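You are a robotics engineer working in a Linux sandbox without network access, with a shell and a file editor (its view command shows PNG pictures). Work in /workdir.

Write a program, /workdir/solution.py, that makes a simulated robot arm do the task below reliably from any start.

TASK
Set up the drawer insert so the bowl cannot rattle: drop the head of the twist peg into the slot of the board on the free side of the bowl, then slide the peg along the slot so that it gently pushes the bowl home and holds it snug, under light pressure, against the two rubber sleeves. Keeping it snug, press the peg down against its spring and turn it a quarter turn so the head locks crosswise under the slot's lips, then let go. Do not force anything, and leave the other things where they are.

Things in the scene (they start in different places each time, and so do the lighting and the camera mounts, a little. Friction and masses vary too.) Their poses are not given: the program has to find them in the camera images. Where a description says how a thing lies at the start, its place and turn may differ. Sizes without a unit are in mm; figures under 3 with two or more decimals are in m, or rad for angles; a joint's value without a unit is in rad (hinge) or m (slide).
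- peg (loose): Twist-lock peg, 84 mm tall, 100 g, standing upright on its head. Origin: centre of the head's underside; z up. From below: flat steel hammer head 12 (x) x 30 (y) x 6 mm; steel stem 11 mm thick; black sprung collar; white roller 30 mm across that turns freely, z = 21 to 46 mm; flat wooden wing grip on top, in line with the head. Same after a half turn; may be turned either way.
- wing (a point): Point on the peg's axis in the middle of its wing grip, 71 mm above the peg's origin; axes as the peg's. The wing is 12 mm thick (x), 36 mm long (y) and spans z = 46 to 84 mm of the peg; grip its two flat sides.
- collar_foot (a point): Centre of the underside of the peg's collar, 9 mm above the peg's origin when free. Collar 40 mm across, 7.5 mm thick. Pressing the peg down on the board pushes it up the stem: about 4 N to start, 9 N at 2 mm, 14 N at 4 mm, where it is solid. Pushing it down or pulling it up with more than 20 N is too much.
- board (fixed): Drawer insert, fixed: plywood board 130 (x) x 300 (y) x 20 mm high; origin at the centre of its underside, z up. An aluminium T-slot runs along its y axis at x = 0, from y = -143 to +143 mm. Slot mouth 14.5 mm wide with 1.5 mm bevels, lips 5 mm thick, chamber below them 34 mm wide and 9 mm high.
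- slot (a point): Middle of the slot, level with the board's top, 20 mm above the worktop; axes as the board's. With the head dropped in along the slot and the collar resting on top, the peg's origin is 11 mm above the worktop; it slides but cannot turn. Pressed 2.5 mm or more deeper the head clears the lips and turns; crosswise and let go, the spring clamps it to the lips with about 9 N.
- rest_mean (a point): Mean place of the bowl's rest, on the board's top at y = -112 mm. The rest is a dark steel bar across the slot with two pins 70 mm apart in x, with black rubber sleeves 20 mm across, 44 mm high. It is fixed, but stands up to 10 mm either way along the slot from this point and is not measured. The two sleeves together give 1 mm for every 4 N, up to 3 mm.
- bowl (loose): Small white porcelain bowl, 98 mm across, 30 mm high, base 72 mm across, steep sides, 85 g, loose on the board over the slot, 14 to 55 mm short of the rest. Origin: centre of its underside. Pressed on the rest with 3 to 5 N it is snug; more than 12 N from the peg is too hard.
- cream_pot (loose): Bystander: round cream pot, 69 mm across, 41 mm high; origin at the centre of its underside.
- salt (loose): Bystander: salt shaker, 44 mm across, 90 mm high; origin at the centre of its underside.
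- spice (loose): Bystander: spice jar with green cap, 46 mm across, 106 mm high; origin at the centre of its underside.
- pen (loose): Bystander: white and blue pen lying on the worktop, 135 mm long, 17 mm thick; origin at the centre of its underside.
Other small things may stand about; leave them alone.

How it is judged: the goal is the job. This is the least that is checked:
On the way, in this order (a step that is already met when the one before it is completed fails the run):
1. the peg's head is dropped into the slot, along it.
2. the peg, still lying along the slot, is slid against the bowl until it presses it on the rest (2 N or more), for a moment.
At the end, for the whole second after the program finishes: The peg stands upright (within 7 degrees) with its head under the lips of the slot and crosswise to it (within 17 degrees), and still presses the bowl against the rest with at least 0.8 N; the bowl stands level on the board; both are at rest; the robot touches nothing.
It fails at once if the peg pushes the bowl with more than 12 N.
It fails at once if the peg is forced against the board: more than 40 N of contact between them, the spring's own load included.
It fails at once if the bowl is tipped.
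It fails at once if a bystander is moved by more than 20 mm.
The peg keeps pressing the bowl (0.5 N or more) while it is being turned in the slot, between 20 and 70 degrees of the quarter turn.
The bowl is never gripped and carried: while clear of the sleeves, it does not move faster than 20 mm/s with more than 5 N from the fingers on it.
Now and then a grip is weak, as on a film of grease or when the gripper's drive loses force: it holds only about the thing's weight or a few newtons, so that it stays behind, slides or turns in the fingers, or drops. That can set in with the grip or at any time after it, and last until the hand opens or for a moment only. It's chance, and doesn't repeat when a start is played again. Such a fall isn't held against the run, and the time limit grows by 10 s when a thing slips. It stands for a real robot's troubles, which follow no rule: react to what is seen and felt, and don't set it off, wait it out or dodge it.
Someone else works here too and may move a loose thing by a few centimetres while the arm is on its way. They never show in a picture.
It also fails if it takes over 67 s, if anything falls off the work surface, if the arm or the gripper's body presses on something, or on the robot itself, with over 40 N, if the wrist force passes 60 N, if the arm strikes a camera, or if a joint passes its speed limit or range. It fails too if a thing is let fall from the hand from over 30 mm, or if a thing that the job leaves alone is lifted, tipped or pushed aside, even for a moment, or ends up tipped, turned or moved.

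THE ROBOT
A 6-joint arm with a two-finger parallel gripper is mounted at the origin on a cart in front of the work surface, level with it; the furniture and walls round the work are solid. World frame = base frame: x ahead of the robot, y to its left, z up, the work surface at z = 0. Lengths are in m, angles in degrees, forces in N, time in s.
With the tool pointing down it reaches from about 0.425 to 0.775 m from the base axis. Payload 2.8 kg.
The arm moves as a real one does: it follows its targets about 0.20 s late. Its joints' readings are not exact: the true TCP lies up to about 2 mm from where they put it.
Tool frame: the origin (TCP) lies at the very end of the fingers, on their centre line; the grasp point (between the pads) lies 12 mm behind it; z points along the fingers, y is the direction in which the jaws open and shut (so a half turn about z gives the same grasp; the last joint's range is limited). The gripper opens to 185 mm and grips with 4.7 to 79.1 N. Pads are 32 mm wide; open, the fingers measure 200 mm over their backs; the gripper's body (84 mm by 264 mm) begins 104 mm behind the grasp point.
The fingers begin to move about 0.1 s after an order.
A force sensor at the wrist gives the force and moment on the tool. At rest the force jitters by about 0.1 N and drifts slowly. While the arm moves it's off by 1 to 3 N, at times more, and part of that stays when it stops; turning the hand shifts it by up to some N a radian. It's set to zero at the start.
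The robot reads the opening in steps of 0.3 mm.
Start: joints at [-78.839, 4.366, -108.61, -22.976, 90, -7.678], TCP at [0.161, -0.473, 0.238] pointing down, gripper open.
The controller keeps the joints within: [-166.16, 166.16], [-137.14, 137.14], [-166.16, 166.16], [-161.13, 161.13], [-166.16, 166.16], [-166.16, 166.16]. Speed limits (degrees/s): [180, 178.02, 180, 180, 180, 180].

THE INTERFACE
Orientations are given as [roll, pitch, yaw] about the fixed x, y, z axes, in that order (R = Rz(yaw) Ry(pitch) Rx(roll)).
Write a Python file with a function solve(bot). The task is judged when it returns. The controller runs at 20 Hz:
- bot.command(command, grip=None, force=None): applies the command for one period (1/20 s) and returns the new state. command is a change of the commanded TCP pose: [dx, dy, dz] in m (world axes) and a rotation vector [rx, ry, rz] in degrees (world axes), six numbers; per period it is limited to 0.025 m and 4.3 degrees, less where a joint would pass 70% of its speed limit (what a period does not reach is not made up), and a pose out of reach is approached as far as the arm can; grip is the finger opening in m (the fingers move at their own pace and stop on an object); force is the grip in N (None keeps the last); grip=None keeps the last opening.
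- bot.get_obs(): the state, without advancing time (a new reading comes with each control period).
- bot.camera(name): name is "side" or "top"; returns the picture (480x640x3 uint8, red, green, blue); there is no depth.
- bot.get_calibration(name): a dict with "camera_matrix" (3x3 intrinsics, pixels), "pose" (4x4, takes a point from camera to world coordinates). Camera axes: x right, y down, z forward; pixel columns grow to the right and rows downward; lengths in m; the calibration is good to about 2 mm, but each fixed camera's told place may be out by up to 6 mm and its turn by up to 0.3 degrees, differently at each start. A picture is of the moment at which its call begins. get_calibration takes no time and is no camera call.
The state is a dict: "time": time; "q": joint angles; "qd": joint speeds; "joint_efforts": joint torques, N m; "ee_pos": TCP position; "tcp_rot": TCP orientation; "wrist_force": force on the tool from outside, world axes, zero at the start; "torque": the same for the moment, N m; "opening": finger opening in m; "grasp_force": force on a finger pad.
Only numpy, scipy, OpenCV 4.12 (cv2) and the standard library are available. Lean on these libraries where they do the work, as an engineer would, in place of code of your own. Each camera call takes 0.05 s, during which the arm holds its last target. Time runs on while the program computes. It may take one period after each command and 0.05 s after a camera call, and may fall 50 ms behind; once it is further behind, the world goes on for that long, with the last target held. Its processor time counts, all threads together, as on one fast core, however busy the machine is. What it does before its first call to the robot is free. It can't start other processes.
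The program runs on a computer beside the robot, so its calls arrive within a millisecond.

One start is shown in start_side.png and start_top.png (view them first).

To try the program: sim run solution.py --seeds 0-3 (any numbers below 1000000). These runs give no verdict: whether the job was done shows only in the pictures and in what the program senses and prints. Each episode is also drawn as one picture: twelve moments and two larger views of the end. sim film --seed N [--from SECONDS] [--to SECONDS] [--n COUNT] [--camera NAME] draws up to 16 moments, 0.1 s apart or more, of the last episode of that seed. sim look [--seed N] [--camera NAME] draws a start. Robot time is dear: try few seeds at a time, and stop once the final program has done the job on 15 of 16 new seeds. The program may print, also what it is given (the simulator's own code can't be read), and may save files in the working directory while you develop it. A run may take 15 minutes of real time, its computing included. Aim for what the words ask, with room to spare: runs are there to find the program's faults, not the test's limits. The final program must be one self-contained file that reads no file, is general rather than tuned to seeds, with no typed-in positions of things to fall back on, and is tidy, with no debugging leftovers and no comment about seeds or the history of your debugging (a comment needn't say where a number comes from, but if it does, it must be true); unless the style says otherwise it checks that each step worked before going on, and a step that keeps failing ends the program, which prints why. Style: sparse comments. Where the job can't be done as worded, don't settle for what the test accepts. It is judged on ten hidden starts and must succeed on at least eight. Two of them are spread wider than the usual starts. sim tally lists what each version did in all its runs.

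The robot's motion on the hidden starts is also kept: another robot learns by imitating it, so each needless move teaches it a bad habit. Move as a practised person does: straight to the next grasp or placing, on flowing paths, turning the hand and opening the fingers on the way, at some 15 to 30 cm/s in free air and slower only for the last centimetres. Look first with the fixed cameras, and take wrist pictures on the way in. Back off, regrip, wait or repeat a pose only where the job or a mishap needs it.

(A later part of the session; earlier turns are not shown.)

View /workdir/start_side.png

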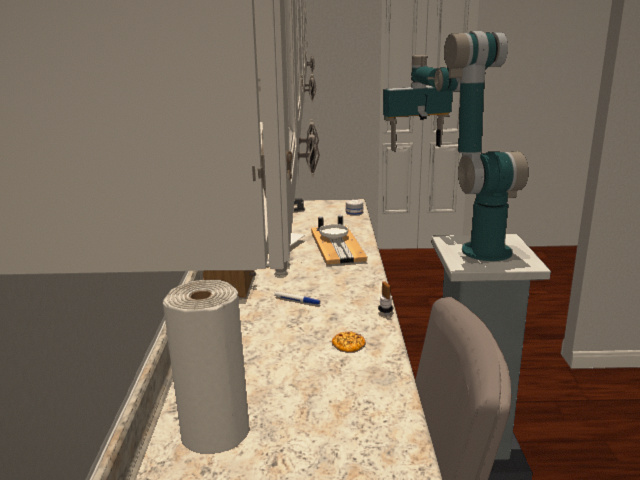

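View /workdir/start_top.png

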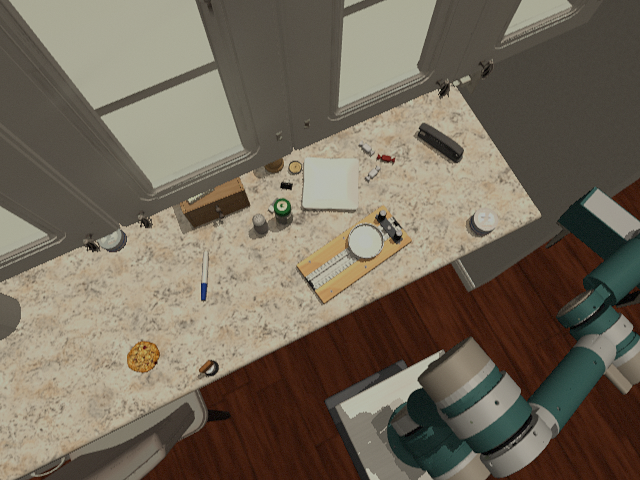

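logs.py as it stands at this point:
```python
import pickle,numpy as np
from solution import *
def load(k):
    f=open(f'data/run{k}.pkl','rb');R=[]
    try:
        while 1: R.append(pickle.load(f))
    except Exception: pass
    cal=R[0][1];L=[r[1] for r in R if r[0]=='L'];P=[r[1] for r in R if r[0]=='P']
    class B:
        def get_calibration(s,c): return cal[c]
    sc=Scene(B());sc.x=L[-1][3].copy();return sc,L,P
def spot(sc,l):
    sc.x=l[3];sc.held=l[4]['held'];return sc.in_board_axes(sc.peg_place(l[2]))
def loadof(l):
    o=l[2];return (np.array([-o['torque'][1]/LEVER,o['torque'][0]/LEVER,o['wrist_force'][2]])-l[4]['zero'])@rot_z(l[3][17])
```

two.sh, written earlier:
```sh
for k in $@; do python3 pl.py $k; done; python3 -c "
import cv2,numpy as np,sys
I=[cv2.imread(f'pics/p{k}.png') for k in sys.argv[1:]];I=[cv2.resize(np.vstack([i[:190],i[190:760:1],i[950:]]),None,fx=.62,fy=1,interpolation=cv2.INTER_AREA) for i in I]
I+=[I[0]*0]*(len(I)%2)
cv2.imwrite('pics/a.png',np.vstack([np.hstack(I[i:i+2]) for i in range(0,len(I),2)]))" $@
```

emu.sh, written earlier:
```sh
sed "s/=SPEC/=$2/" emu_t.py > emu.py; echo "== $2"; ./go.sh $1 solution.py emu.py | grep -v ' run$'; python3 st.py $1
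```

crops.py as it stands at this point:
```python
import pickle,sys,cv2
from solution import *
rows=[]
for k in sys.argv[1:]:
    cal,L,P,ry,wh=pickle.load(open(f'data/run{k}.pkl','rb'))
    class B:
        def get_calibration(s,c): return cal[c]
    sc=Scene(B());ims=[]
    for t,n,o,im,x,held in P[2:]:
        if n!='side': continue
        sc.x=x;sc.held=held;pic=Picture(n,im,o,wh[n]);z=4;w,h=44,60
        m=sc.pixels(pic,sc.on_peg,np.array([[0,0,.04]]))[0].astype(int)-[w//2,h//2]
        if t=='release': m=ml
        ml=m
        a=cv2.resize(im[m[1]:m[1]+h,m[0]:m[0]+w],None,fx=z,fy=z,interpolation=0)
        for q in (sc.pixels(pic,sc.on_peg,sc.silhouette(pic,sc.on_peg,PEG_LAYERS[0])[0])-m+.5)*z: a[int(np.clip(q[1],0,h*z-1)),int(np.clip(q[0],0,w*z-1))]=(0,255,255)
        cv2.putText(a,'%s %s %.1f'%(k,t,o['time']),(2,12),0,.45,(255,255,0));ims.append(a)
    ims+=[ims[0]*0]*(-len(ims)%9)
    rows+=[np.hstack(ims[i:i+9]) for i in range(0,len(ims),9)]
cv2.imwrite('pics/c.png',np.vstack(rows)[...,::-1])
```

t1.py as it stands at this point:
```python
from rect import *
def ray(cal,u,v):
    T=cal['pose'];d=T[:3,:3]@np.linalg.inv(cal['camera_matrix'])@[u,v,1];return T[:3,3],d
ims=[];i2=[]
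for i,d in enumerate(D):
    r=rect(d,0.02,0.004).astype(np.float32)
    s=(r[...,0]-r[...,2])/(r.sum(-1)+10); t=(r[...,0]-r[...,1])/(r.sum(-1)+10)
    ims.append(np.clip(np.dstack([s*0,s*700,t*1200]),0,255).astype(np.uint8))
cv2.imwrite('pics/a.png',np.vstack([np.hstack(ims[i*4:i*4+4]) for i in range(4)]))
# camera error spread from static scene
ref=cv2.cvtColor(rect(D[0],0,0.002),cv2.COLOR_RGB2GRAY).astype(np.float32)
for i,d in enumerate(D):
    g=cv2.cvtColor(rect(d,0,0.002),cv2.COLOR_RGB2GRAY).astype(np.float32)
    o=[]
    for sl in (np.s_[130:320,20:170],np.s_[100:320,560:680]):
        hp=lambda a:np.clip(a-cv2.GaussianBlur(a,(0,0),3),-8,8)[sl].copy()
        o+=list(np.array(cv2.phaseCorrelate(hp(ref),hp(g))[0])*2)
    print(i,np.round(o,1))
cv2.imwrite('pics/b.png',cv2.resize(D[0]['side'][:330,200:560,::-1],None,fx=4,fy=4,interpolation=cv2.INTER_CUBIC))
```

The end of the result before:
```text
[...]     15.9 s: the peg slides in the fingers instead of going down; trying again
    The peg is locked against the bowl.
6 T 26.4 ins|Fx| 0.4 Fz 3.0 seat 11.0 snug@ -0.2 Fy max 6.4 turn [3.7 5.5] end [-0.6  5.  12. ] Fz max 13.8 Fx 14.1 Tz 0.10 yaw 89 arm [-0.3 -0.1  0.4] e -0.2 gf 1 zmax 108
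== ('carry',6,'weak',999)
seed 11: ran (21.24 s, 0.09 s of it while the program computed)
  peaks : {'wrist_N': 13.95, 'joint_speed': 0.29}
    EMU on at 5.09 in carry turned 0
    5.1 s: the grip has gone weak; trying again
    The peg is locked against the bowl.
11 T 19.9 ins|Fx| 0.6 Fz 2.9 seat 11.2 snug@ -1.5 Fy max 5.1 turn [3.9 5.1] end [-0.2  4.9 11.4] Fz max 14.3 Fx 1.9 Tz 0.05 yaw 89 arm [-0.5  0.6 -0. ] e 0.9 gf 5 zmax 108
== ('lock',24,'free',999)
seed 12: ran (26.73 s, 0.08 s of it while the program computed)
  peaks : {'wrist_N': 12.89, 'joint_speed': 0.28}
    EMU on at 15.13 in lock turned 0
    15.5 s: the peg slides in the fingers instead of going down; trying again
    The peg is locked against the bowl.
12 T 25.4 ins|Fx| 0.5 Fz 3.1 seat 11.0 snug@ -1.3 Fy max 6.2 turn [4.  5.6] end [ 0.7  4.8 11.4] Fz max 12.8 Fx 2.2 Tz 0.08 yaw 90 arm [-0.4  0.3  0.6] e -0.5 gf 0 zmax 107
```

```bash
cd /workdir; bash two.sh 4 5 6 12
```

View /workdir/pics/a.png

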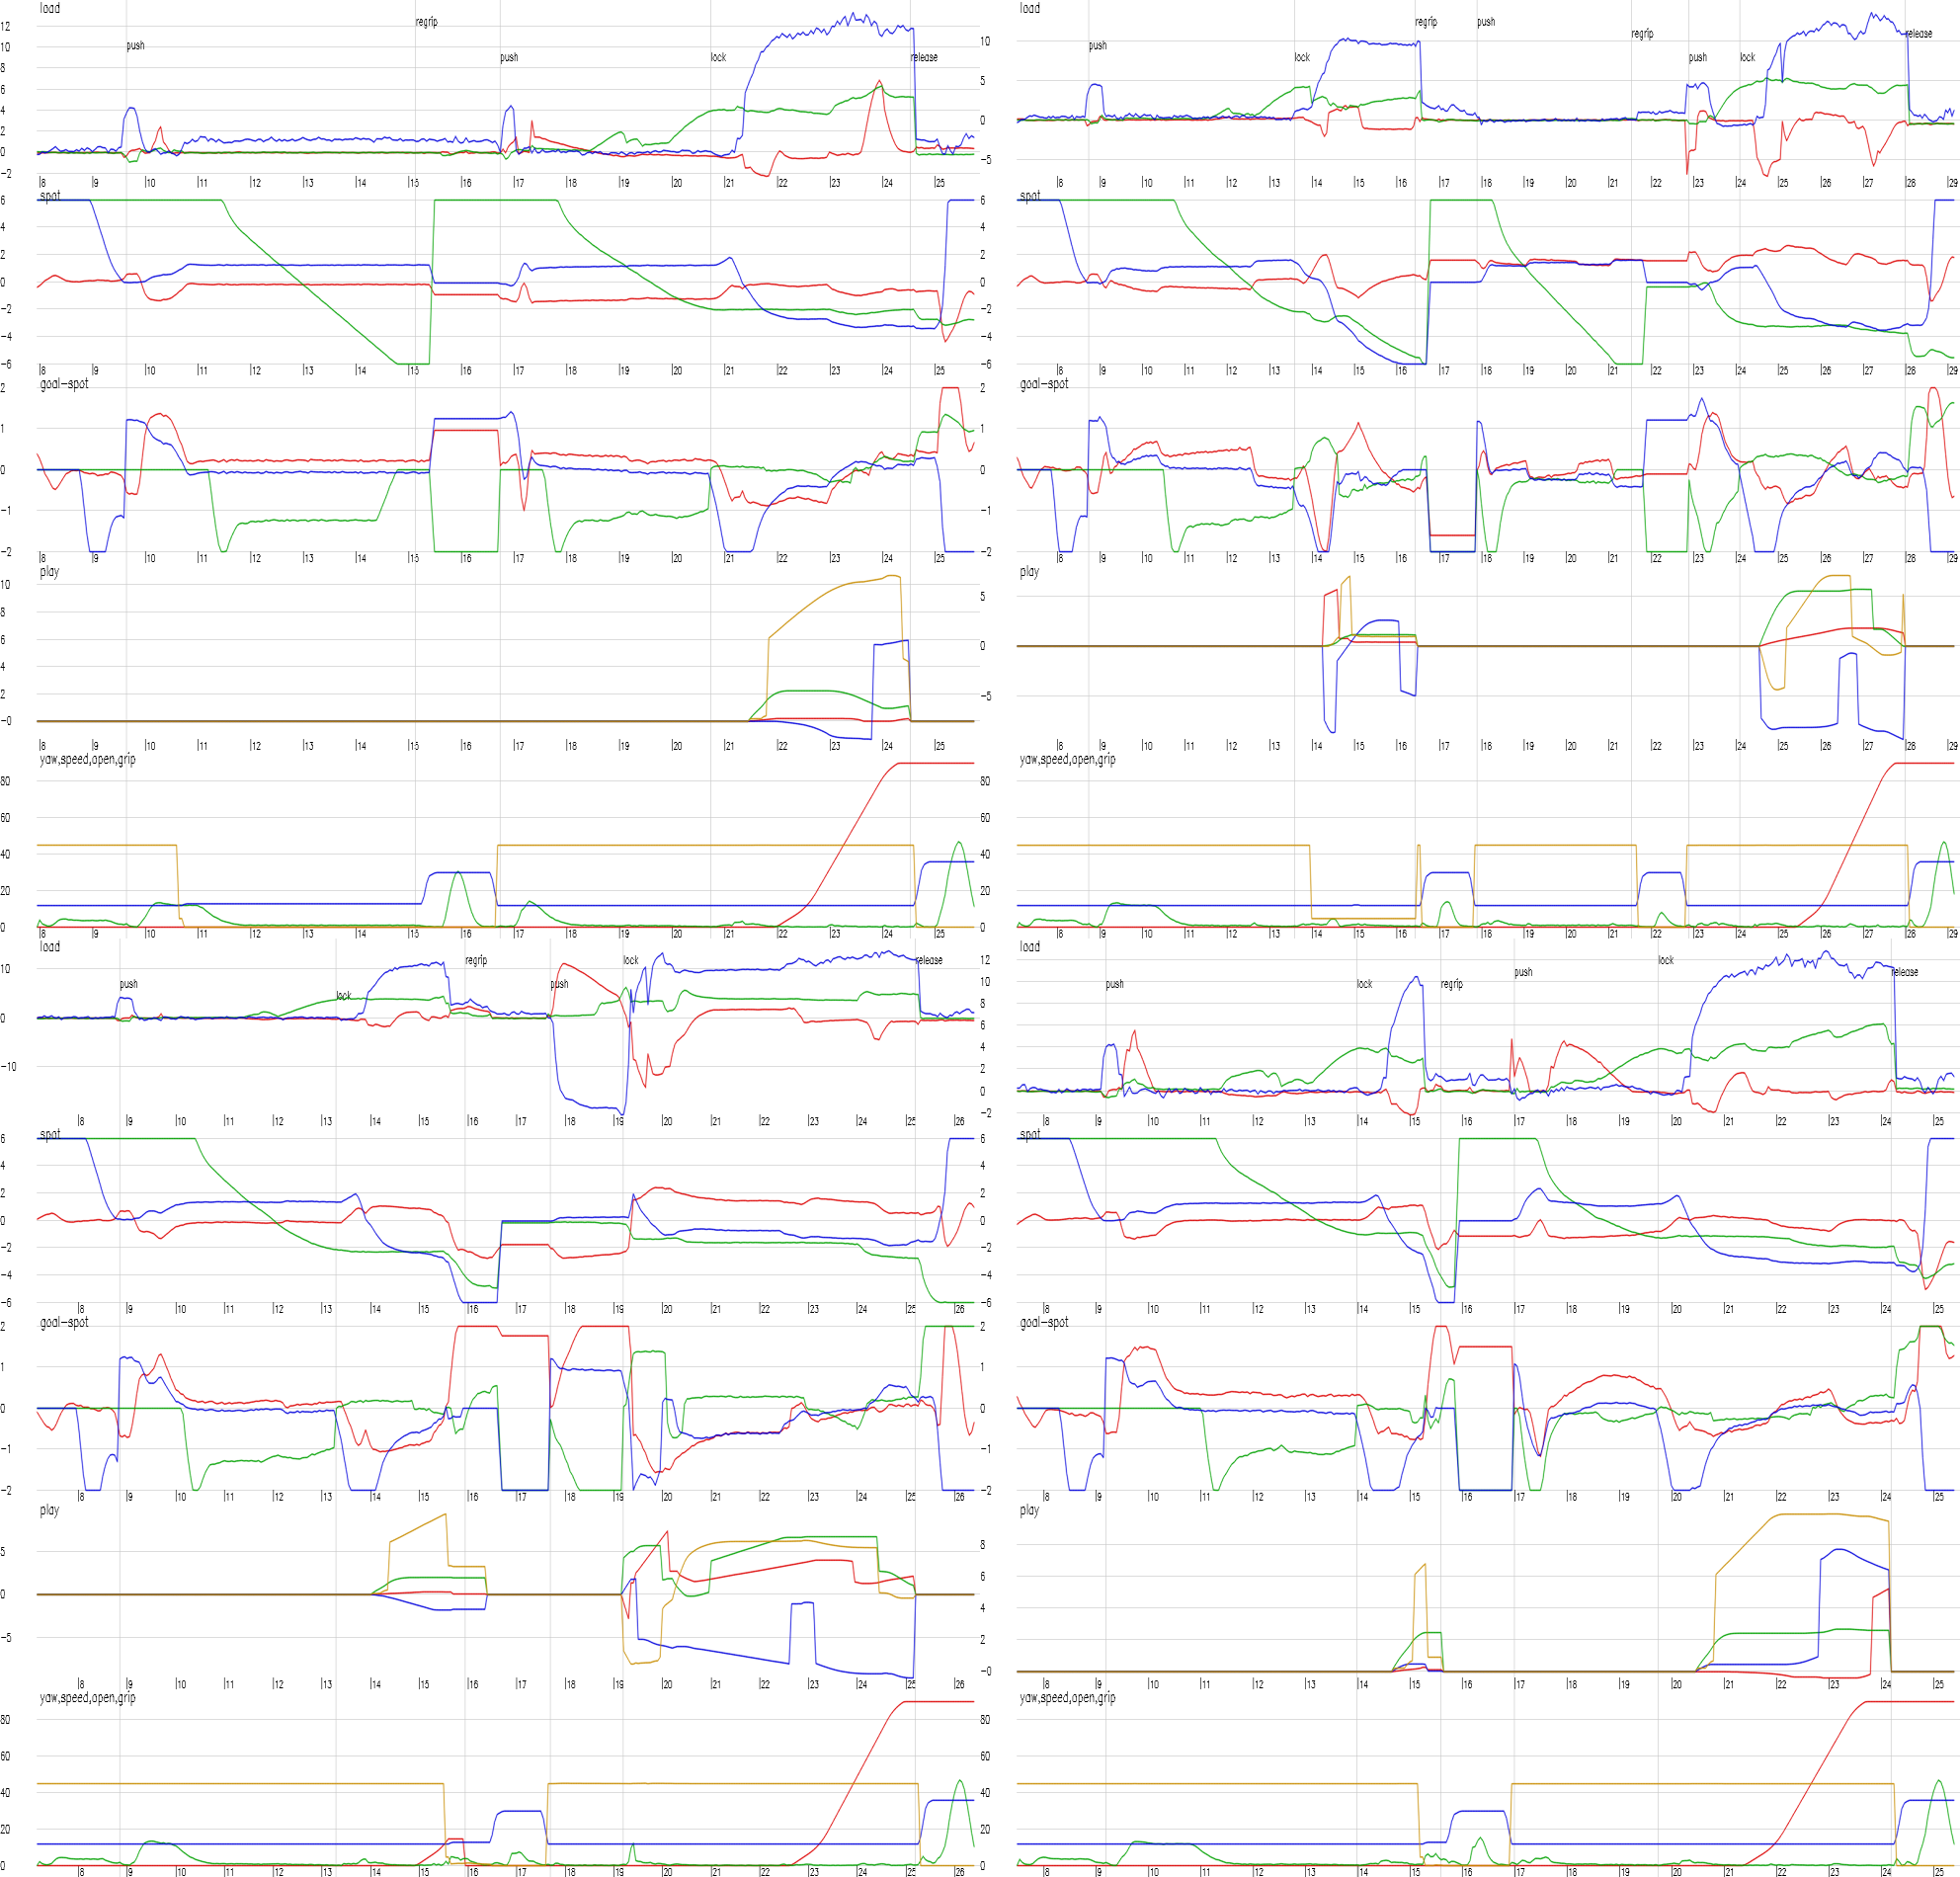

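```bash
cd /workdir; cat > crops.py <<'E'
import sys
from logs import *
rows=[]
for k in sys.argv[2:]:
    sc,L,P=load(k);wh=L[-1][4]['white'];ims=[]
    for t,n,o,im,x,held in P[2:]:
        if n!='side' or t not in sys.argv[1].split(','): continue
        l=[l for l in L if l[2]['time']>o['time']][:1] or L[-1:];l=l[0]
        sc.x=l[3];sc.held=l[4]['held'];pic=Picture(n,im,o,wh[n]);z=6;w,h=44,60
        m=sc.pixels(pic,sc.on_peg,np.array([[0,0,.04]]))[0].astype(int)-[w//2,h//2]
        a=cv2.resize(im[m[1]:m[1]+h,m[0]:m[0]+w],None,fx=z,fy=z,interpolation=0)
        for q in (sc.pixels(pic,sc.on_peg,sc.silhouette(pic,sc.on_peg,PEG_LAYERS[0])[0])-m+.5)*z: cv2.circle(a,tuple(q.astype(int)),1,(0,255,255),-1)
        cv2.putText(a,'%s %s %.1f'%(k,t,o['time']),(2,12),0,.45,(255,255,0));ims.append(a)
    rows+=ims
rows+=[rows[0]*0]*(-len(rows)%6)
cv2.imwrite('pics/c.png',np.vstack([np.hstack(rows[i:i+6]) for i in range(0,len(rows),6)])[...,::-1])
E
python3 crops.py regrip,release 4 5 6 12
bash emu.sh 13 "('carry',22,'freeweak',999)"; bash emu.sh 14 "('carry',32,'freeweak',999)";bash emu.sh 8 "('carry',16,'freeweak',999)"; bash emu.sh 4 "('carry',28,'freeweak',999)"
python3 - <<'E'
from logs import *
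I=[]
for k in (13,14,8,4):
    sc,L,P=load(k);t=[p for p in P if p[1]=='top'][-1];s=[p for p in P if p[1]=='side'][-1]
    I.append(np.hstack([cv2.resize(t[3][180:420,100:420],None,fx=2.5,fy=2.5,interpolation=2),cv2.resize(s[3][190:390,240:440],None,fx=3,fy=3,interpolation=2)[:,100:500]]))
cv2.imwrite('pics/b.png',cv2.resize(np.vstack([np.hstack(I[:2]),np.hstack(I[2:])]),None,fx=.8,fy=.8)[...,::-1])
E
```

View /workdir/pics/c.png

View /workdir/pics/b.png

```text
== ('carry',22,'freeweak',999)
seed 13: ran (11.09 s, 0.09 s of it while the program computed)
  peaks : {'wrist_N': 2.27, 'joint_speed': 0.22}; upsets: ['peg was moved 32 mm at 2.8 s']
    3.3 s: the peg has moved; trying again
    EMU on at 6.14 in carry turned 0
    9.4 s: the peg has slid in the fingers; trying again
    Stopped: the peg is no longer standing in the slot
13 no lock
== ('carry',32,'freeweak',999)
seed 14: ran (13.49 s, 0.09 s of it while the program computed)
  peaks : {'wrist_N': 2.27, 'joint_speed': 0.24}
    EMU on at 6.84 in carry turned 0
    10.1 s: the peg has slid in the fingers; trying again
    Stopped: the fingers did not close on the wing
14 no lock
== ('carry',16,'freeweak',999)
seed 8: ran (12.18 s, 0.08 s of it while the program computed)
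  peaks : {'wrist_N': 2.32, 'joint_speed': 0.2}; upsets: ['peg was moved 16 mm at 3.6 s']
    3.7 s: the peg has moved; trying again
    EMU on at 6.18 in carry turned 0
    10.5 s: the peg has slid in the fingers; trying again
    Stopped: the peg is no longer standing in the slot
8 no lock
== ('carry',28,'freeweak',999)
seed 4: ran (11.92 s, 0.07 s of it while the program computed)
  peaks : {'wrist_N': 2.3, 'joint_speed': 0.22}
    EMU on at 6.78 in carry turned 0
    10.2 s: the peg has slid in the fingers; trying again
    Stopped: the peg is no longer standing in the slot
4 no lock
```

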